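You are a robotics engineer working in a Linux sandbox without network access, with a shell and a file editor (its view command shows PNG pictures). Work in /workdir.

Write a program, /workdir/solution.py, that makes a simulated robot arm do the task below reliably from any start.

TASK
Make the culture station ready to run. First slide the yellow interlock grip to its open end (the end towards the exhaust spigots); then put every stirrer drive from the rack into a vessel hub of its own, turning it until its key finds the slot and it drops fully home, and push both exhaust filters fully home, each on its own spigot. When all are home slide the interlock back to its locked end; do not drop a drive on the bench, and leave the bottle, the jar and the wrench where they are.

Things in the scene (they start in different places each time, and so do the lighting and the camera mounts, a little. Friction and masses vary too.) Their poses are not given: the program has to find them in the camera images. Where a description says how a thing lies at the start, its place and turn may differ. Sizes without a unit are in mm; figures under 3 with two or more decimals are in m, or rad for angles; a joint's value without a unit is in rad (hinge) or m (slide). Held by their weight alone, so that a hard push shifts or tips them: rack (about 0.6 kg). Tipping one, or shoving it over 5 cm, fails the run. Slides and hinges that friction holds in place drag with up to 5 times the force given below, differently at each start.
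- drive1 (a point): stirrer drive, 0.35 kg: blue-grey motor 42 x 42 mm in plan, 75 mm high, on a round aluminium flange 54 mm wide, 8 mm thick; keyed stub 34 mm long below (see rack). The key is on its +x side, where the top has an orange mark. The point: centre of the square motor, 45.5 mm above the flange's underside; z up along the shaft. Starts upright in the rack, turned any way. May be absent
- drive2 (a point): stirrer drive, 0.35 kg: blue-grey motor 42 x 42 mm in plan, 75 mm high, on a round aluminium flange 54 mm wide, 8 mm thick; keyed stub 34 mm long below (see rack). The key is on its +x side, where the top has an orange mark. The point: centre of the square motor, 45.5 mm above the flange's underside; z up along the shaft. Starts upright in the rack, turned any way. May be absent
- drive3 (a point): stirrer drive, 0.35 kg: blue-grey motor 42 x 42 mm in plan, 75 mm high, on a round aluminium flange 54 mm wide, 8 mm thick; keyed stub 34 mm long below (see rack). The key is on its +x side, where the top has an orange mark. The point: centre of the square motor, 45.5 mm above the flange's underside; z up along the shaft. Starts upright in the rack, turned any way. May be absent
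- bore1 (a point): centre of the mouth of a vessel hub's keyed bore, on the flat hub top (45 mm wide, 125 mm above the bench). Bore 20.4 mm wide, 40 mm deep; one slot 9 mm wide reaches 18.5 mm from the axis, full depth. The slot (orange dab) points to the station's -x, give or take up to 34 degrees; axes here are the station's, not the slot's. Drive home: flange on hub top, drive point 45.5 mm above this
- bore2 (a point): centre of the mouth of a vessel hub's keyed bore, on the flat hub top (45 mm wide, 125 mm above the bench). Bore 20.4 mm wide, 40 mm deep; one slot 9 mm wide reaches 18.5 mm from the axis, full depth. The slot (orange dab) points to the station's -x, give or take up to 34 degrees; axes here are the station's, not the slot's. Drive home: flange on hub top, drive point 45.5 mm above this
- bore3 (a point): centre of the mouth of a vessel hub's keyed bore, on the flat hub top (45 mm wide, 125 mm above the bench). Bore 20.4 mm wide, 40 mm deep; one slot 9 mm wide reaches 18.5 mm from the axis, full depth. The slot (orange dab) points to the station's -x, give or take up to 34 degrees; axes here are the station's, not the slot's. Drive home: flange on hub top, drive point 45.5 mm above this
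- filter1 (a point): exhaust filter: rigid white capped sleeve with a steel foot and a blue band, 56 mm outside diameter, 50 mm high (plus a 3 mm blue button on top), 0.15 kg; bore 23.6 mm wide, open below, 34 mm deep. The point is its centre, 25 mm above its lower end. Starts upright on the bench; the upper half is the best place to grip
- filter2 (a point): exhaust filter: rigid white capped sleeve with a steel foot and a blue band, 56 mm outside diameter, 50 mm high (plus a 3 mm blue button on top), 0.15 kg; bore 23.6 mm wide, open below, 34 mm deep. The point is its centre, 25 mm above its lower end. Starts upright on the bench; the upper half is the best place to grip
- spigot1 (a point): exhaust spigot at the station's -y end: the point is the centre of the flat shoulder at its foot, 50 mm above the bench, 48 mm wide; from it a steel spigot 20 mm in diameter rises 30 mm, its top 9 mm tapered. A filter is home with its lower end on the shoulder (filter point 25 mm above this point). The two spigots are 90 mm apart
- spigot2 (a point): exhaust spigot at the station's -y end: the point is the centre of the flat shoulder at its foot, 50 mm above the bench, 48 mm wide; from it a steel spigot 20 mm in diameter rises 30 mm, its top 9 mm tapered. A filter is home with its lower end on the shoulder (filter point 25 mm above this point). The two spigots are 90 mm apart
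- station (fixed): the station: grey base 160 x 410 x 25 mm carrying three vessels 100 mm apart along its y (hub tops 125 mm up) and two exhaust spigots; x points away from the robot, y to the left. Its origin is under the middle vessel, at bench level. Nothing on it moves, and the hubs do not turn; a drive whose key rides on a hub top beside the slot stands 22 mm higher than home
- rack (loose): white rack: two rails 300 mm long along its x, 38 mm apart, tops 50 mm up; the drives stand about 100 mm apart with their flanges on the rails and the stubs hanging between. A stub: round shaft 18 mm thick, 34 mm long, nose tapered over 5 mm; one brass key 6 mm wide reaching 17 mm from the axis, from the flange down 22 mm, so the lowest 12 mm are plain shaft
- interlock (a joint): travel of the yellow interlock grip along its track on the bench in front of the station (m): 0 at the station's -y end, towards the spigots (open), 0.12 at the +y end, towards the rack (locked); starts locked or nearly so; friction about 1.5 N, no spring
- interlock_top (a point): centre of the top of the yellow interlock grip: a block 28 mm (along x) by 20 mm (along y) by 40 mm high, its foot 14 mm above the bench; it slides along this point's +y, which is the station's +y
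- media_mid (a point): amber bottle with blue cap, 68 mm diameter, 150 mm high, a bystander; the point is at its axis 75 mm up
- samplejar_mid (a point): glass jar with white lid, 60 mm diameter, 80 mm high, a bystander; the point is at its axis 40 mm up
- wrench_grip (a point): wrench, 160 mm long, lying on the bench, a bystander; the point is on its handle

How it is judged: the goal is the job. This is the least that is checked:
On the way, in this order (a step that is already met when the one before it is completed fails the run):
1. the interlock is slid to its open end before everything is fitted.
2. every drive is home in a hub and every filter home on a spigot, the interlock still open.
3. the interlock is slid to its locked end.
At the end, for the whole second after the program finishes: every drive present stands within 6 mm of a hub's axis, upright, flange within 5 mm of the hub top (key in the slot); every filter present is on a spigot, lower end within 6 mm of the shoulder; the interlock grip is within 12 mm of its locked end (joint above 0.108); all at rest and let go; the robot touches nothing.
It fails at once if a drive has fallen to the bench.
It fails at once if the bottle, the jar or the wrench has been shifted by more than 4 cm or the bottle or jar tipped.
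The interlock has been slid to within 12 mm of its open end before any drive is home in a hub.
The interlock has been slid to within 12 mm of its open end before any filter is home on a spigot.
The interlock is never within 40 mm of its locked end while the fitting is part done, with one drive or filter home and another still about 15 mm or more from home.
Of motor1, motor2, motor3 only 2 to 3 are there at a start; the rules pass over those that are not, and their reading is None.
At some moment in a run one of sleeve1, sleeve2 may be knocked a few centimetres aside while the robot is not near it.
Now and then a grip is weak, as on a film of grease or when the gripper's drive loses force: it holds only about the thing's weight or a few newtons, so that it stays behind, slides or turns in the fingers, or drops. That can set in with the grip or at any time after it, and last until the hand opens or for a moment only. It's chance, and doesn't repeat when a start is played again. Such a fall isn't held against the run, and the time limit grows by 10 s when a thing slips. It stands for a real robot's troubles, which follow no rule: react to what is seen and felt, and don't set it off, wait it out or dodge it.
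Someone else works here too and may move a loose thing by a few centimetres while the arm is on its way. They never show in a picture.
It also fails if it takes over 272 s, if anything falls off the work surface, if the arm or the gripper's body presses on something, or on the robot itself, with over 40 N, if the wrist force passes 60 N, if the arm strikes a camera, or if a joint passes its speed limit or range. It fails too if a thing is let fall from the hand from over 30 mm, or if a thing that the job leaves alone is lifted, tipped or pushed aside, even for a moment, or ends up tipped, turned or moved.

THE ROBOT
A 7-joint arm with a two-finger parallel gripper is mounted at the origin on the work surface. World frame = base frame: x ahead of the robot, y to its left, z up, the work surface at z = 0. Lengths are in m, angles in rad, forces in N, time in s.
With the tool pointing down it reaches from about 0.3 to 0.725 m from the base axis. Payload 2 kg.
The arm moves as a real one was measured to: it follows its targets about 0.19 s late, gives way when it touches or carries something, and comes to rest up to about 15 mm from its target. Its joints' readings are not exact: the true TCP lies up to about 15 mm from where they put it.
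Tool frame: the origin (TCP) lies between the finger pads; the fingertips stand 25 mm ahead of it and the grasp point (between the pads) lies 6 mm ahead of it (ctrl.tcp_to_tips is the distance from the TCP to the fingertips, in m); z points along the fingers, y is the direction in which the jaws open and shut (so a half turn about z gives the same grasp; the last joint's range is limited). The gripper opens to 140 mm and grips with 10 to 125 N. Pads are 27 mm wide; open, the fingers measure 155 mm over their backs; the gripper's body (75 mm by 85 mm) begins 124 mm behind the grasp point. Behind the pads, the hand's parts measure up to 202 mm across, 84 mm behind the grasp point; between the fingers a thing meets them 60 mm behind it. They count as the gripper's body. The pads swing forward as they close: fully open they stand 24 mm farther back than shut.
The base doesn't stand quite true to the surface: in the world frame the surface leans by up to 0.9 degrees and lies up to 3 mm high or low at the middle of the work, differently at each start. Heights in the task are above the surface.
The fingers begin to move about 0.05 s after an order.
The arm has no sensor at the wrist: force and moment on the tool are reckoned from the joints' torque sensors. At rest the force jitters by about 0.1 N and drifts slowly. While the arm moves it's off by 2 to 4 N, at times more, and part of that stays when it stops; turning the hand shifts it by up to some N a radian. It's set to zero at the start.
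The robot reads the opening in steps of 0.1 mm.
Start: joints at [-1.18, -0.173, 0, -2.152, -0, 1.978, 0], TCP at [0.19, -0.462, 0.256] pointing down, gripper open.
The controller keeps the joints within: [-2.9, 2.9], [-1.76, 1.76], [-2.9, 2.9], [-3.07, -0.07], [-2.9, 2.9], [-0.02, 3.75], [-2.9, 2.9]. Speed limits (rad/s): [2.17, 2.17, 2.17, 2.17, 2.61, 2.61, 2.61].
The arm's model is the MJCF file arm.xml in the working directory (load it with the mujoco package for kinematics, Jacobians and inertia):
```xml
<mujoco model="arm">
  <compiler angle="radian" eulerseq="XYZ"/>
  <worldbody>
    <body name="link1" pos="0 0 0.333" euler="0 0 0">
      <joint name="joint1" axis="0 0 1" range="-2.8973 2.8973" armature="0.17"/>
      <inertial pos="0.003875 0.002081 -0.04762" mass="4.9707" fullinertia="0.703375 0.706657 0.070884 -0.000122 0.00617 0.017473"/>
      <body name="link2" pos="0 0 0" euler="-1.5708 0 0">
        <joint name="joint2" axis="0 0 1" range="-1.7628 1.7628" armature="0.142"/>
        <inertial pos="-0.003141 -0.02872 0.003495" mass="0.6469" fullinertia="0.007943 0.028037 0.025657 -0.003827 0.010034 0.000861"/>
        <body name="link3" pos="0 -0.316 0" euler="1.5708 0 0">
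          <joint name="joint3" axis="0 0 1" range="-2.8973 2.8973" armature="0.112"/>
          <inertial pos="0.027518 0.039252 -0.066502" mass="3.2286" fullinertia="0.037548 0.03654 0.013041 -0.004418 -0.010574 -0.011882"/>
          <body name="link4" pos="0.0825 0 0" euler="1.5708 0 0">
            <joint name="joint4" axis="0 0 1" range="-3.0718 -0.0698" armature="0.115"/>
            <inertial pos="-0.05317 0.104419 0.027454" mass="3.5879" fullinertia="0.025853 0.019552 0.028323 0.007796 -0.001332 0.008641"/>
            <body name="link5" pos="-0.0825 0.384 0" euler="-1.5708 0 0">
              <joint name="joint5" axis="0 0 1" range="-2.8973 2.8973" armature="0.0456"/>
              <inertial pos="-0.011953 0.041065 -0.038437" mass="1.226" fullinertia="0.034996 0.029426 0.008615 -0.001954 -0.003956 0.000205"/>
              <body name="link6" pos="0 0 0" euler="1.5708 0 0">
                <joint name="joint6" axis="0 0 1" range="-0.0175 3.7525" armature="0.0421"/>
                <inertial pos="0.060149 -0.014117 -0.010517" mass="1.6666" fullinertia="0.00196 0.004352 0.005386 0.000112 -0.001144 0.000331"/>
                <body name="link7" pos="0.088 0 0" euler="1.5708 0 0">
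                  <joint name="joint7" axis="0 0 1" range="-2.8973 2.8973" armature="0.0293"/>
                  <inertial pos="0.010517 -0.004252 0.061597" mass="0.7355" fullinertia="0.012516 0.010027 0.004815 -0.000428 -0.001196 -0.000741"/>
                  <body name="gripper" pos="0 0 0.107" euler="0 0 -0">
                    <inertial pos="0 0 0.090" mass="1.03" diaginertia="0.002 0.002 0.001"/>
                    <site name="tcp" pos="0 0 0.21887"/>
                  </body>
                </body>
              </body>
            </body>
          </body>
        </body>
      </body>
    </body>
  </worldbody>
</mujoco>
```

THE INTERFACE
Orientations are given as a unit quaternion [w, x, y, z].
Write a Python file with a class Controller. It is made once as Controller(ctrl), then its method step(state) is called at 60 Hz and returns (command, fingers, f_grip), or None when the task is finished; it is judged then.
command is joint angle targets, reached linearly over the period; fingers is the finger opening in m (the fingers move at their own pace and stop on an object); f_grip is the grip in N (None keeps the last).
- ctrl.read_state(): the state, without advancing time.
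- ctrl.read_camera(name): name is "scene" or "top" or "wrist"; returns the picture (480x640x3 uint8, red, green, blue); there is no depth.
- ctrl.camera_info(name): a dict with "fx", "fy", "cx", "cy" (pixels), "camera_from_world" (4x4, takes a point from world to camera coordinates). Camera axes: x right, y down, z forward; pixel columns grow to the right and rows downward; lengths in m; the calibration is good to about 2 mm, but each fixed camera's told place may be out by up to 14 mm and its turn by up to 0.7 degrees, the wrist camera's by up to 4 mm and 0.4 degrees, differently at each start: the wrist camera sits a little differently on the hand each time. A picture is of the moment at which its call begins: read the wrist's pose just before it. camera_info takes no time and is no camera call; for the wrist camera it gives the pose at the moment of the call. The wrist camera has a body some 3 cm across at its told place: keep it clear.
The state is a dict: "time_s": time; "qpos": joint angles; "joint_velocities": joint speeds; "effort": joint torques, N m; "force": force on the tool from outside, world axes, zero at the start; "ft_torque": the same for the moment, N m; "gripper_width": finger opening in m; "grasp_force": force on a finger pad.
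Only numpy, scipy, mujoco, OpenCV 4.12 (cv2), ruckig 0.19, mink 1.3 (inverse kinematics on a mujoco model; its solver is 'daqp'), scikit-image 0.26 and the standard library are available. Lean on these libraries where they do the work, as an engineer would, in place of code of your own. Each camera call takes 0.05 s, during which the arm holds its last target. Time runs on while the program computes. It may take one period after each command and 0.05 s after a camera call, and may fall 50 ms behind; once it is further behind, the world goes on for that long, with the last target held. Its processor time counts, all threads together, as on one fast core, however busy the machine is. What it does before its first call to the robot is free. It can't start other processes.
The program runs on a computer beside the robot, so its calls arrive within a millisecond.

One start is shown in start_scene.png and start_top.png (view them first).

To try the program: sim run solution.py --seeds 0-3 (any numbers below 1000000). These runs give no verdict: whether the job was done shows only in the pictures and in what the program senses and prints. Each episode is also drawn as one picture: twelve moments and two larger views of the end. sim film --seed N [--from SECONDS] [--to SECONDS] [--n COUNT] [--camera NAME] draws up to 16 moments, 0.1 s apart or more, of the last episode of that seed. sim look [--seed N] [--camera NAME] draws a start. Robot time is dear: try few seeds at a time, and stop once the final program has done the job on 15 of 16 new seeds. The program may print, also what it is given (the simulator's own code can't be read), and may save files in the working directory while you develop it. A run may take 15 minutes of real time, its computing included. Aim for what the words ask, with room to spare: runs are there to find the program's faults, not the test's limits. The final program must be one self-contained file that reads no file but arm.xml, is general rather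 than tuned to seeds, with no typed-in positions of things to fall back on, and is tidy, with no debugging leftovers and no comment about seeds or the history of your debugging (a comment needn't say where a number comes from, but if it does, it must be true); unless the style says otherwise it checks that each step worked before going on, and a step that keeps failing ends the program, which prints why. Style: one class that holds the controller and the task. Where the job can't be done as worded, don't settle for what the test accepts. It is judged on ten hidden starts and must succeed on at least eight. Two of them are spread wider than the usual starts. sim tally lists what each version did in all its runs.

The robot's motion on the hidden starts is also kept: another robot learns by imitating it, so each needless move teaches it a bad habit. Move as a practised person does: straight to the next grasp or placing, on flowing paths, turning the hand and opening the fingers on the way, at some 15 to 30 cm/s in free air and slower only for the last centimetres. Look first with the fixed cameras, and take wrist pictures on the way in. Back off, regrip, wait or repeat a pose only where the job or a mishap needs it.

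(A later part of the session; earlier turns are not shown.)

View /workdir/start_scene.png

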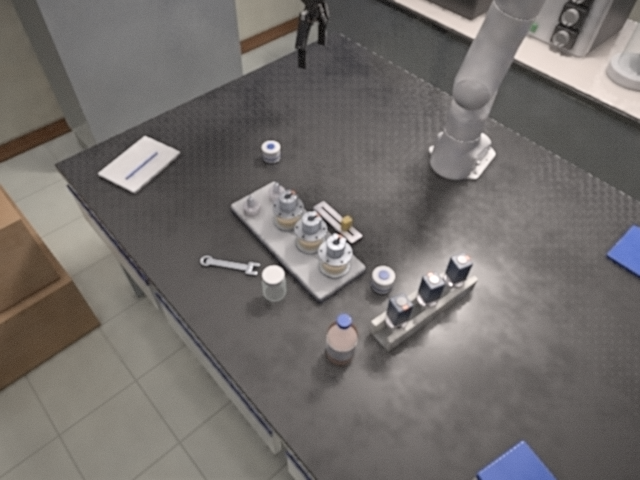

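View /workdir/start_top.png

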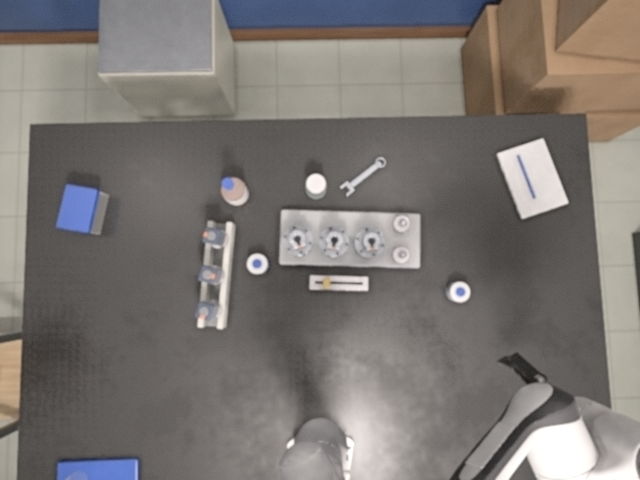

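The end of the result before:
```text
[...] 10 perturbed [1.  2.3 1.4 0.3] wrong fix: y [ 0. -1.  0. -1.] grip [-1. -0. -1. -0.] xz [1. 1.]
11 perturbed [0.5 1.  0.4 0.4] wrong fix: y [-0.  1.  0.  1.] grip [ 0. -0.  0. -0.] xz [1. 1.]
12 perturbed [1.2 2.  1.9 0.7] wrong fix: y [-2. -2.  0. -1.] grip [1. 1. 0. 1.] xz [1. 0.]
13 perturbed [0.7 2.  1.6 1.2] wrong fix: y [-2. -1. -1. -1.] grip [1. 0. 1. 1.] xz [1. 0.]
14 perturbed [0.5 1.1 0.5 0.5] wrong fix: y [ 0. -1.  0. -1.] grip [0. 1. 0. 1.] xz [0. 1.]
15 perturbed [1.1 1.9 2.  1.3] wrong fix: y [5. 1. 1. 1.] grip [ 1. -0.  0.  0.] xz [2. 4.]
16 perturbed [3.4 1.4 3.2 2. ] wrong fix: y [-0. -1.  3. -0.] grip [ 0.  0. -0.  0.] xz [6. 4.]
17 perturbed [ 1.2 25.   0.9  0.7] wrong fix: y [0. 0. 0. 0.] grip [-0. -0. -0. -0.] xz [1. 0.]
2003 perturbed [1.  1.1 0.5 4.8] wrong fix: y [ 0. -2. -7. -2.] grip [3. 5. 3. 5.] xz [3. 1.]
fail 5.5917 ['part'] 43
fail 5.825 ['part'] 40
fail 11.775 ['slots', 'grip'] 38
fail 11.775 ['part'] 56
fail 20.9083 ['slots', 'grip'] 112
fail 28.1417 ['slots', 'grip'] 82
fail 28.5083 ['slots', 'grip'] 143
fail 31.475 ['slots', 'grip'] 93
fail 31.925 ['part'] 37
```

```bash
cd /workdir; wc solution.py; sed -n 1,600p solution.py
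```

```bash
cd /workdir; sed -n 600,1200p solution.py; cat acq.py; sim tally
```

```text
 1191  6596 57986 solution.py
"""Make the culture station ready: open the interlock, fit drives and filters, lock it again.

The fixed cameras give the layout. Wrist pictures taken on the move are matched to edge models
of the things, and a Kalman filter turns the matches into the errors of the arm and the camera
and the poses of the station and the part. Moves are planned in the station's frame, and a servo
that inverts the arm's soft, late response makes the hand follow them.
A pose vector is x, y, z, yaw, pitch, roll; the hand points down at zero pitch and roll.
"""
from collections import deque
from types import SimpleNamespace as Record

import cv2
import mink
import mujoco
import numpy as np
import ruckig
from numpy.linalg import inv, norm
from scipy.spatial.distance import cdist
from scipy.spatial.transform import Rotation

cv2.setNumThreads(1)

# The arm's response: springs and dampers on the joints and on the flange, friction, dead time,
# and the usual error of the joints' readings.
TICK = 1 / 60
DEAD_TIME = 0.09
CAMERA_TIME = 0.05
JOINT_SPRING = np.diag([40.0, 30, 50, 25, 35, 25, 10])
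JOINT_DAMPER = np.diag([4.0, 6, 5, 5, 3, 2, 1])
FLANGE_SPRING = np.diag([400.0, 400, 400, 15, 15, 15])
FLANGE_DAMPER = np.diag([37.0, 37, 37, 2, 2, 2])
JOINT_FRICTION = np.array([0.75, 1.2, 0.6, 1.0, 0.6, 0.6, 0.44])
JOINT_OFFSETS = np.array([-0.007, 0.002, 0.004, -0.003, 0.0215, 0.003, -0.035])
GAIN_P, GAIN_I, GAIN_D = 0.7, 3.5, 0.04

# Motion and hand.
SPEED, LIFT_SPEED, DESCENT_SPEED, SLIDE_SPEED, FIT_SPEED = 0.27, 0.2, 0.15, 0.15, 0.055
TURN_SPEED, TWIST_SPEED = 1.5, 0.3
EASY_WRIST, WRIST_RANGE = 2.25, 2.75
HEADROOM, HOME_GAP = 0.016, 0.004
GRIP_FORCE = 70.0
PICTURE_PERIOD = 0.45
TRIES = 6
DOWN = np.diag([1.0, -1, -1, 1])

# The station's own dimensions, in its frame.
HUBS = np.array([[0, -0.1, 0.125], [0, 0, 0.125], [0, 0.1, 0.125]])
SPIGOTS = np.array([[0.06, -0.195, 0.05], [-0.03, -0.195, 0.05]])
TRACK_X, OPEN_Y, LOCKED_Y, GRIP_TOP = -0.115, -0.08, 0.04, 0.054
GRIP_WIDTH, GRIP_OPENING = 0.02, 0.042
PLATE_TOP, BOTTLE_TOP = 0.025, 0.15

# What the Kalman filter estimates, with the standard deviations it starts from.
PRIOR = {
    "joints": [0.006] * 6 + [0.015],
    "mount": [0.0025] * 3 + [0.004] * 3,
    "lens": [0.005, 0.001, 0.7, 0.7],
    "latency": [0.008],
    "shake": [0.0002] * 3 + [0.0007] * 3,
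    "station": [0.02, 0.02, 0.003, 0.03, 0.008, 0.008],
    "slots": [0.08] * 3,
    "grip": [0.004],
    "part": [0.003, 0.003, 0.001, 0.1, 0.004, 0.004],
    "held": [0.002, 0.0003, 0.002, 0.008, 0.003, 0.002],
}
PIXEL_NOISE, JOINT_DRIFT = 0.9, 0.0004
SIGMA = np.concatenate(list(PRIOR.values()))
_ends = np.cumsum([len(sigmas) for sigmas in PRIOR.values()])
BLOCK = {name: np.arange(end - len(PRIOR[name]), end) for name, end in zip(PRIOR, _ends)}


# ---------------------------------------------------------------------------------- geometry

def frame(vector):
    """4x4 matrix (or a stack of them) from pose vectors."""
    vector = np.asarray(vector, float)
    matrix = np.zeros(vector.shape[:-1] + (4, 4))
    matrix[..., :3, :3] = Rotation.from_euler("ZYX", vector[..., 3:]).as_matrix()
    matrix[..., :3, 3] = vector[..., :3]
    matrix[..., 3, 3] = 1
    return matrix


def vector_of(matrix):
    return np.r_[matrix[:3, 3], Rotation.from_matrix(matrix[:3, :3]).as_euler("ZYX")]


def moved(matrix, points):
    return points @ np.swapaxes(matrix[..., :3, :3], -1, -2) + matrix[..., None, :3, 3]


def wrap(angle):
    return (angle + np.pi) % (2 * np.pi) - np.pi


def spread(reach, count):
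    return np.linspace(-reach, reach, count)


def on_station(place):
    return abs(place[0] - 0.015) < 0.08 and abs(place[1] + 0.05) < 0.205


def pose_grid(x=0, y=0, z=0, yaw=0, pitch=0, roll=0):
    """Pose vectors for all combinations of the given values."""
    return np.stack(np.meshgrid(x, y, z, yaw, pitch, roll), -1).reshape(-1, 6).astype(float)


# -------------------------------------------------------------------------- models of things
# An edge model has rows of point, tangent, cue and wall. The cue says how the surface to the left
# of the tangent differs from that to its right. The rim of a wall counts only while the wall
# faces away from the camera, its foot only while the wall faces the camera.
RIM, FLAT, FOOT = 1, 0, -1
LIGHTER, DARKER, REDDER, BLUER, YELLOWER, UNLIKE = range(6)
CUE_WEIGHTS = np.float32([[1 / 3] * 3, [-1 / 3] * 3, [1, 0, -1], [-1, 0, 1], [0, 1, -1], [0, 0, 0]])


def line(start, end, z, count, cue=UNLIKE, wall=FLAT):
    start, end = np.r_[start, z], np.r_[end, z]
    points = np.linspace(start, end, count + 2)[1:-1]
    return np.c_[points, np.tile(np.r_[(end - start) / norm(end - start), cue, wall], (count, 1))]


def box(x0, x1, y0, y1, z, spacing, cue=UNLIKE, wall=FLAT):
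    corners = np.array([[x0, y0], [x1, y0], [x1, y1], [x0, y1], [x0, y0]])
    return np.vstack([line(a, b, z, max(1, round(norm(b - a) / spacing) - 1), cue, wall)
                      for a, b in zip(corners, corners[1:])])


def ring(x, y, z, radius, count, cue=UNLIKE, wall=FLAT):
    angles = 2 * np.pi * (np.arange(count) + 0.5) / count
    return np.array([[x + radius * np.cos(a), y + radius * np.sin(a), z,
                      -np.sin(a), np.cos(a), 0, cue, wall] for a in angles])


def placed(matrix, edges):
    return np.hstack([moved(matrix, edges[:, :3]), edges[:, 3:6] @ matrix[:3, :3].T, edges[:, 6:]])


def pattern(*patches):
    """Rows of point and expected colour, for searching; from (outline, colour) pairs."""
    return np.vstack([np.c_[e[:, :3], np.tile(colour, (len(e), 1))] for e, colour in patches])


WHITE, GREY, DARK = (220, 220, 220), (175, 175, 175), (70, 70, 70)
ORANGE, SLATE, BLUE = (240, 160, 110), (100, 118, 150), (90, 115, 210)

STATION_EDGES = np.vstack(
    [box(-0.0645, 0.0945, -0.2545, 0.1545, 0.0235, 0.02, LIGHTER, RIM),
     box(-0.065, 0.095, -0.255, 0.155, 0.006, 0.02, LIGHTER, FOOT),
     box(TRACK_X - 0.0197, TRACK_X + 0.0197, -0.105, 0.065, 0.012, 0.012, LIGHTER, RIM),
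     box(TRACK_X - 0.004, TRACK_X + 0.004, -0.09, 0.05, 0.0125, 0.012, DARKER)]
    + [ring(0.036 * np.cos(a), y + 0.036 * np.sin(a), 0.088, 0.0036, 4, DARKER)
       for y in HUBS[:, 1] for a in 0.3 + np.arange(6) * np.pi / 3])
STATION_PATTERN = pattern(
    (box(-0.057, 0.087, -0.247, 0.147, 0.025, 0.025), GREY),
    (box(-0.075, 0.105, -0.265, 0.165, 0.02, 0.025), DARK),
    (box(TRACK_X - 0.013, TRACK_X + 0.013, -0.098, 0.058, 0.012, 0.02), GREY),
    (box(TRACK_X - 0.028, TRACK_X + 0.028, -0.113, 0.073, 0.01, 0.02), DARK),
    *[(ring(*hub, 0.004, 6), DARK) for hub in HUBS],
    *[(ring(*hub, 0.016, 6), GREY) for hub in HUBS])
HUB_EDGES = np.vstack([ring(0, 0, 0, 0.0102, 18, DARKER)[2:-2],
                       line((0.018, 0.0045), (0.01, 0.0045), 0, 3, DARKER),
                       line((0.01, -0.0045), (0.018, -0.0045), 0, 3, DARKER),
                       box(0.018, 0.024, -0.0049, 0.0049, 0.0003, 0.0022, REDDER)])
HUB_PATTERN = pattern((box(0.02, 0.022, -0.003, 0.003, 0, 0.002), ORANGE),
                      (box(0.011, 0.016, -0.003, 0.003, 0, 0.002), DARK),
                      (ring(0, 0, 0, 0.02, 16)[1:-1], GREY),
                      (ring(0, 0, 0, 0.014, 16)[1:-1], GREY))
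GRIP_EDGES = box(-0.0136, 0.0136, -0.0096, 0.0096, GRIP_TOP - 0.001, 0.004, REDDER, RIM)

# A part's origin is the face it rests on. It reaches from `bottom` to `top`, starts at height
# `rest`, is held with the TCP `hold` above its origin and goes `depth` into or over its seat,
# which it must be lined up with to within `play`. It is first found by a coloured spot on its top.
_mark = box(0.012, 0.0202, -0.006, 0.006, 0.0845, 0.0025, REDDER)
DRIVE = Record(
    name="drive", width=0.042, opening=0.068, radius=0.03, bottom=-0.034, top=0.086, rest=0.05,
    hold=0.059, depth=0.034, play=0.002, weight=3.4, seats=HUBS,
    spot_cue=REDDER, spot_offset=0.016, spot_size=0.003,
    edges=np.vstack([ring(0, 0, 0.086, 0.012, 24, UNLIKE)[3:-3], _mark[_mark[:, 0] > 0.0125],
                     box(-0.0204, 0.0204, -0.0204, 0.0204, 0.082, 0.005, UNLIKE, RIM)]),
    pattern=pattern((box(0.014, 0.018, -0.004, 0.004, 0.085, 0.002), ORANGE),
                    (ring(0, 0, 0.086, 0.004, 4), GREY),
                    (ring(0, 0, 0.086, 0.009, 12), GREY),
                    (ring(0, 0, 0.083, 0.0165, 20)[2:-2], SLATE),
                    (ring(0, 0, 0.083, 0.023, 4), SLATE)))
FILTER = Record(
    name="filter", width=0.056, opening=0.08, radius=0.028, bottom=0.0, top=0.053, rest=0.0,
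    hold=0.04, depth=0.03, play=0.004, weight=1.5, seats=SPIGOTS,
    spot_cue=BLUER, spot_offset=0.0, spot_size=0.008,
    edges=np.vstack([ring(0, 0, 0.0525, 0.014, 24, BLUER),
                     ring(0, 0, 0.0495, 0.028, 32, LIGHTER, RIM)]),
    pattern=pattern((ring(0, 0, 0.053, 0.005, 6), BLUE),
                    (ring(0, 0, 0.053, 0.011, 16), BLUE),
                    (ring(0, 0, 0.05, 0.018, 16), WHITE),
                    (ring(0, 0, 0.05, 0.024, 16), WHITE)))


def new_part(kind, pose, tries=0):
    """`seat` is set once it is home, `turn` is its yaw in the hand, `seen` its last sighting."""
    return Record(kind=kind, pose=pose, tries=tries, seat=None, turn=None, seen=-np.inf)


# ---------------------------------------------------------------------------------- pictures
# A camera is a record of `pose` (camera from the frame worked in) and `lens` (fx, fy, cx, cy, k1).

def developed(raw):
    """The picture smoothed a little and balanced so that the bench is a neutral grey."""
    sample = raw[60:300:8, 100:540:8].reshape(-1, 3) + 1.0
    cast = np.median(sample / sample.mean(1, keepdims=True), axis=0)
    image = cv2.transform(raw.astype(np.float32), np.diag(1 / cast))
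    return cv2.GaussianBlur(np.minimum(image, np.float32(250 / cast.max())), (3, 3), 0.6)


def project(camera, points):
    local = moved(camera.pose, points)
    rays = local[..., :2] / np.maximum(local[..., 2:], 0.02)
    squared = np.minimum(rays[..., :1] ** 2 + rays[..., 1:] ** 2, 2)
    return rays * (1 + camera.lens[4] * squared) * camera.lens[:2] + camera.lens[2:4]


def back_project(camera, pixels, z):
    """Where the pixels' rays meet height z."""
    eye = inv(camera.pose)
    rays = np.c_[(pixels - camera.lens[2:4]) / camera.lens[:2], np.ones(len(pixels))]
    rays = rays @ eye[:3, :3].T
    return eye[:3, 3] + rays * ((z - eye[2, 3]) / rays[:, 2:])


def seen_level(camera, kind, poses, z):
    """Where in plan parts at these poses seem to be if they are taken to stand at height z."""
    eye = inv(camera.pose)[:3, 3] - [0, 0, kind.top]
    rays = np.reshape(poses, (-1, 6))[:, :3] - eye
    return eye[:2] + rays[:, :2] * (z - eye[2]) / rays[:, 2:]


def in_picture(pixels, border=10):
    return np.all((pixels > border) & (pixels < np.array([640, 480]) - border), axis=-1)


def colours(image, pixels):
    return cv2.remap(image, pixels.astype(np.float32), None, cv2.INTER_LINEAR,
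                     borderMode=cv2.BORDER_REPLICATE)


def spots(image, camera, cue, z, size):
    """Centres of the spots of a colour, taken to lie at height z; the strongest first."""
    tint = cv2.transform(image, CUE_WEIGHTS[cue][None])
    span = 2 * int(1.2 * size * camera.lens[0] / max(inv(camera.pose)[2, 3] - z, 0.15)) + 1
    for _ in range(2):
        tint = cv2.blur(tint, (max(span, 3),) * 2)
    rows, columns = np.nonzero((tint == cv2.dilate(tint, np.ones((span + 4,) * 2, np.uint8)))
                               & (tint > np.median(tint[::8, ::8]) + 8))
    order = np.argsort(-tint[rows, columns])
    return back_project(camera, np.c_[columns, rows][order], z)


def best_match(image, camera, model, frames):
    """Index and correlation of the frame at which the pattern is most like the picture."""
    def features(rgb):
        tint = rgb[..., 0] - rgb[..., 2]
        red, blue, light = np.clip(tint, 0, 70), np.clip(-tint, 0, 40), rgb[..., 1]
        cues = np.stack([0.6 * red, 2 * blue, 0.4 * light], -2)
        return cues - cues.mean(-1, keepdims=True)

    seen = features(colours(image, project(camera, moved(frames, model[:, :3]))))
    blur = 1.1 * moved(camera.pose @ frames[0], model[:1, :3])[0, 2] / camera.lens[0]
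    mixing = np.exp(-0.5 * (cdist(model[:, :3], model[:, :3]) / blur) ** 2)
    wanted = features(mixing @ model[:, 3:] / mixing.sum(1, keepdims=True))
    noise = 6 * len(model)
    scores = (seen * wanted).sum((1, 2)) / np.sqrt((seen ** 2).sum((1, 2)) + noise) / norm(wanted)
    return scores.argmax(), scores.max()


def search(image, camera, model, poses):
    index, score = best_match(image, camera, model, frame(poses))
    return poses[index], score


def edge_strength(image, pixels, normals, cues, offsets):
    """How strongly each edge point's cue shows at each offset along its normal."""
    along = pixels[:, None] + offsets[:, None] * normals[:, None]
    step = (colours(image, along + 0.8 * normals[:, None])
            - colours(image, along - 0.8 * normals[:, None]))
    signed = np.einsum("nkc,nc->nk", step, CUE_WEIGHTS[cues])
    return np.where((cues == UNLIKE)[:, None], norm(step, axis=2) / 1.7, signed)


def find_station(image, camera):
    """The station's pose, tried beside every yellow spot that may be its grip."""
    grips = spots(image, camera, YELLOWER, GRIP_TOP, 0.008)
    grips = grips[norm(grips[:, :2], axis=1) < 0.75][:3]
    best, best_score = None, 0.55
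    for grip in grips:
        poses = pose_grid(grip[0], grip[1], yaw=spread(np.pi, 121))
        origins = moved(frame(poses), -pose_grid(TRACK_X, LOCKED_Y - 0.008 * np.arange(4))[:, :3])
        poses = np.c_[origins.reshape(-1, 3), np.repeat(poses[:, 3:], 4, axis=0)]
        pose, _ = search(image, camera, STATION_PATTERN, poses)
        pose, score = refine_station(image, camera, STATION_PATTERN, pose)
        if score > best_score:
            best, best_score = pose, score
    return best


def refine_station(image, camera, model, pose):
    for size in (0.012, 0.006, 0.003):
        around = pose_grid(spread(size, 5), spread(size, 5), yaw=spread(2 * size, 5))
        pose, score = search(image, camera, model, pose + around)
    return pose, score


def find_parts(image, camera, kind, centre, reach, most):
    """Poses of the parts standing level with the centre and within reach, the clearest first."""
    marks = spots(image, camera, kind.spot_cue, centre[2] + kind.top, kind.spot_size)
    found = []
    for mark in marks[norm(marks[:, :2] - centre[:2], axis=1) < reach][:most]:
        keyed = kind is DRIVE
        poses = pose_grid(mark[0], mark[1], centre[2], spread(np.pi, 25) if keyed else 0)
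        poses[:, :3] = moved(frame(poses), np.array([[-kind.spot_offset, 0, 0]]))[:, 0]
        pose, _ = search(image, camera, kind.pattern, poses)
        around = pose_grid(spread(0.003, 5), spread(0.003, 5), yaw=spread(0.2, 5) if keyed else 0)
        found.append(search(image, camera, kind.pattern, pose + around))
    poses = []
    for pose, score in sorted(found, key=lambda match: -match[1]):
        if score > (0.6 if kind is DRIVE else 0.87) and all(
                norm(pose[:2] - other[:2]) > 0.04 for other in poses):
            poses.append(pose)
    return poses


class Controller:
    """The task is written as generators that yield once per control period."""

    def __init__(self, ctrl):
        self.ctrl = ctrl
        self.model = mujoco.MjModel.from_xml_path("arm.xml")
        self.data = mujoco.MjData(self.model)
        self.ik = mink.Configuration(self.model)
        self.reach_task = mink.FrameTask("tcp", "site", 1.0, 1.0)
        self.elbow_task = mink.PostureTask(self.model, np.array([0, 0, 1.0, 0, 0, 0, 0]))

        self.state = ctrl.read_state()
        q = self.state["qpos"]
        info = ctrl.camera_info("wrist")
        self.mount = inv(self.kinematics(q)) @ inv(info["camera_from_world"])
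        self.lens = np.array([info["fx"], info["fy"], info["cx"], info["cy"], 0])

        self.estimate = np.zeros(len(SIGMA))
        self.estimate[BLOCK["joints"]] = JOINT_OFFSETS
        self.covariance = np.diag(SIGMA ** 2)
        self.eased = np.zeros((3, len(SIGMA)))
        self.station_seen = False
        self.slot_seen = [False] * len(HUBS)
        self.picture_time = -np.inf
        self.fixed_cameras = {}
        self.parts, self.bystanders = [], []
        self.rack = np.zeros((1, 2))
        self.held = None

        self.ik.update(q)
        self.motion = np.zeros((3, 6))  # the hand's reference: pose, velocity, acceleration
        self.target = np.zeros(6)
        self.speeds = (SPEED, LIFT_SPEED, TURN_SPEED)
        self.time_to_go = 0.0
        self.start_pose = None
        self.history = deque(maxlen=12)
        self.joint_speed, self.joint_error = np.zeros(7), np.zeros(7)
        self.integral, self.blend = np.zeros(7), np.zeros(7)
        self.command = q.copy()
        self.yielding = False
        self.load = 0.0
        self.lead = 0.0
        self.opening = self.state["gripper_width"]
        self.script = self.run()

    def step(self, state):
        self.state = state
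        try:
            next(self.script)
        except StopIteration:
            return None
        except RuntimeError as failure:
            print(f"Stopped: {failure}.")
            return None
        if self.weak_grip():
            self.picture_time = -np.inf  # the part may be sliding: look as soon as possible
        return self.servo(), self.opening, GRIP_FORCE

    # ------------------------------------------------------------------------------ the task

    def run(self):
        self.first_look()
        yield from self.slide_interlock(OPEN_Y)
        while part := self.next_part():
            part.tries += 1
            if part.tries > TRIES:
                raise RuntimeError(f"a {part.kind.name} is not home after {TRIES} tries")
            seat = self.free_seat(part)
            if (yield from self.pick(part, seat)) and (yield from self.lift(part)):
                yield from self.fit(part, seat)
        yield from self.slide_interlock(LOCKED_Y)
        yield from self.wait_until(self.arrived, 2.0)
        print(f"Done: {len(self.parts)} parts are home and the interlock is locked.")

    def next_part(self):
        """The nearest part, filters before drives so that none has to pass over a tall drive."""
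        return min((part for part in self.parts if part.seat is None), default=None,
                   key=lambda p: (p.kind is DRIVE, norm(p.pose[:2] - self.motion[0, :2])))

    def free_seat(self, part):
        """A free seat, chosen so that no part need be carried over a fitted one."""
        alike = [other for other in self.parts if other.kind is part.kind]
        loose = [other for other in alike if other.seat is None]
        free = sorted(set(range(len(part.kind.seats))) - {other.seat for other in alike})
        for seat in free:
            if norm(part.kind.seats[seat, :2] - part.pose[:2]) < 0.025:
                return seat
        if part.kind is FILTER:
            return free[sum(other.pose[1] < part.pose[1] for other in loose)]
        return free[-len(loose)]

    def slide_interlock(self, end):
        def over_grip():
            return np.array([TRACK_X, self.value("grip")[0], GRIP_TOP - 0.003, 0, 0, 0])

        def at_end():
            return abs(self.hand()[1] - end) < 0.005 and norm(self.state["joint_velocities"]) < 0.04

        for _ in range(TRIES):
            yield from self.travel(over_grip, GRIP_OPENING)
            if not self.station_seen:
                yield from self.wait_until(self.arrived, 1.0)
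                yield from self.look()
                continue
            if (yield from self.descend(over_grip)) and (yield from self.close_on(GRIP_WIDTH)):
                self.take_over()
                self.speeds = (SLIDE_SPEED, LIFT_SPEED, TURN_SPEED)
                self.target[1] = end + 0.002 * np.sign(end - self.target[1])
                yield from self.wait_until(at_end, 3.0)
                self.reset("grip", [self.hand()[1]])
            yield from self.release(GRIP_OPENING)
            yield from self.rise(GRIP_TOP + 0.06, short=0.05)
            yield from self.look()
            if abs(self.value("grip")[0] - end) < 0.006:
                return
            print("The interlock is not at its end; gripping it again.")
            yield from self.wait_until(self.arrived, 1.0)
            yield from self.look()
        raise RuntimeError("the interlock does not reach its end" if self.station_seen
                           else "the wrist camera does not find the station")

    def pick(self, part, seat):
        """Go to the part and grip it, unless it has fallen home. True if it is in the hand."""
        kind = part.kind
        turn, planned_for = self.grasp_turn(part, seat), part.pose

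        def grasp():
            nonlocal turn, planned_for
            change = part.pose - planned_for
            if norm(change[:2]) > 0.014 or abs(change[3]) > 0.3:
                turn, planned_for = self.grasp_turn(part, seat), part.pose
            yaw = turn + (part.pose[3] if kind is DRIVE else 0)
            return self.within_range(np.r_[part.pose[:2], part.pose[2] + kind.hold, yaw, 0, 0])

        def overhead():
            miss = grasp() - self.motion[0]
            return norm(miss[:2]) < 0.018 and abs(miss[3]) < 0.12 and self.opening > kind.width

        part.seen = -np.inf
        for _ in range(5):
            if not overhead():
                yield from self.travel(grasp, kind.opening, part)
            if self.now - part.seen < 0.5 and overhead():
                break
            yield from self.wait_until(lambda: self.now - self.picture_time > 0.1, 1.0)
            yield from self.look(part)
        else:
            print(f"The {kind.name} is not where it was; looking for it.")
            yield from self.look_again()
            return False
        if norm(part.pose[:3] - kind.seats[seat]) < HOME_GAP:
            part.seat = seat
            return False
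        if not ((yield from self.descend(grasp, part)) and (yield from self.close_on(kind.width))):
            print(f"The grasp of the {kind.name} missed.")
            yield from self.release(kind.opening)
            yield from self.rise(part.pose[2] + kind.top + 0.045)
            self.target[3] += np.copysign(1.0, self.bearing(part.pose) - self.target[3])
            return False

        in_hand = inv(frame(self.hand())) @ frame(part.pose)
        yaw = vector_of(in_hand)[3]
        if kind is DRIVE:
            yaw = np.round(yaw / (np.pi / 2)) * np.pi / 2
        part.turn = frame([0, 0, 0, yaw, 0, 0])
        self.reset("held", vector_of(in_hand @ inv(part.turn)) * [1, 0, 1, 0, 1, 0])
        self.held = part
        self.take_over()
        return True

    def lift(self, part):
        """Raise the held part from its place. If it slips, set it down again and return False."""
        yield from self.rise(self.target[2] + 0.1, short=0.076)
        yield from self.look()
        if not self.slipping():
            return True
        print(f"The {part.kind.name} slips; gripping it again.")
        self.take_over()
        raised = self.held_pose()[2] - part.pose[2]
        if raised > 0.006:
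            down = self.hand() - [0, 0, raised, 0, 0, 0]
            yield from self.descend(lambda: down)
        yield from self.release(part.kind.opening)
        return False

    def grasp_turn(self, part, seat):
        """The hand's yaw at the grasp: for a drive relative to its key, else to the station."""
        yaw = self.target[3]
        if part.kind is FILTER:
            return self.clear_yaw(part, part.pose[:3], yaw)
        slot = self.value("slots")[seat]

        def cost(turn):
            ends = [self.within_range(np.r_[place[:3], angle + turn, 0, 0])
                    for place, angle in ((part.pose, part.pose[3]), (HUBS[seat], slot))]
            wrist = max(abs(end[3] - self.bearing(end)) for end in ends)
            gaps, floors = self.clearances(ends, DRIVE.opening, np.array(self.bystanders))
            crowding = np.max(-gaps[0], initial=0, where=floors > part.pose[2] + DRIVE.hold)
            at_rack, at_hub = ends[0][3], ends[1][3]
            return (abs(at_rack - yaw) + 3 * abs(at_hub - at_rack) + abs(at_hub)
                    + 0.5 * wrist + 20 * max(0, wrist - EASY_WRIST) + 300 * crowding)

        return min(np.arange(4) * np.pi / 2, key=cost)

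    def clear_yaw(self, part, place, yaw):
        """The yaw nearest to the given one at which the open hand has room around a filter."""
        poses = pose_grid(*place[:2], place[2] + part.kind.hold,
                          self.bearing(place) + spread(2.0, 41))
        gaps, floors = self.clearances(poses, part.kind.opening, self.obstacles(part))
        room = np.where(floors > poses[0, 2], gaps, 1).min(axis=(1, 2))
        return poses[np.argmin(abs(poses[:, 3] - yaw) - 150 * np.minimum(room, 0.018)), 3]

    def fit(self, part, seat):
        """Carry the held part to its seat, push it home and let go."""
        kind = part.kind
        place = kind.seats[seat]
        hand_yaw = self.clear_yaw(part, place, self.motion[0, 3])
        filter_yaw = hand_yaw + vector_of(part.turn)[3]
        shift = np.zeros(3)

        def home():
            yaw = self.value("slots")[seat] if kind is DRIVE else filter_yaw
            return vector_of(frame(np.r_[place + shift, yaw, 0, 0]) @ inv(self.in_hand()))

        def height():
            return self.held_pose()[2] - place[2]

        yield from self.travel(home, 0.0)
        for offset in [(0, 0), (0, 0), (1, 0), (-1, 0), (0, 1), (0, -1)]:
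            shift[:2] = 0.004 * np.array(offset)
            if not self.dropped():
                yield from self.insert(home, height)
            if self.dropped():
                print(f"The {kind.name} slipped out of the fingers.")
                self.held, self.opening = None, kind.opening
                if self.yielding:
                    self.take_over()
                yield from self.look_again()
                return
            if height() < HOME_GAP:
                part.pose, part.seat = self.held_pose(), seat
                yield from self.release(kind.opening)
                return
            print(f"The {kind.name} stopped {1000 * height():.0f} mm short of home.")
            self.take_over()
        raise RuntimeError(f"the {kind.name} does not go home")

    def insert(self, home, height):
        """Line up over the seat, then go in giving way sideways, twisting if the key rides."""
        kind = self.held.kind
        deadline = self.now + 3.0
        while self.now < deadline and not self.dropped():
            self.target = self.within_range(home()) + [0, 0, kind.depth + 0.003, 0, 0, 0]
            above = self.motion[0, 2] - self.target[2]
            self.speeds = (SPEED, np.clip(4 * above, FIT_SPEED, LIFT_SPEED), TURN_SPEED)
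            tip = moved(self.in_hand(), np.array([[0, 0, kind.bottom]]))
            miss = moved(frame(self.hand()), tip) - moved(frame(self.target), tip)
            near = -0.001 < above < 0.003 - 0.11 * self.motion[1, 2]
            if near and norm(miss[0, :2]) < kind.play:
                break
            yield
        self.give_way()
        yield from self.press(home()[2])
        yield from self.look()
        if kind is DRIVE and not self.dropped() and HOME_GAP < height() < 0.028:
            print("The key catches on the hub; turning the drive.")
            yield from self.twist(height)
            yield from self.press(home()[2])
            yield from self.look()
```

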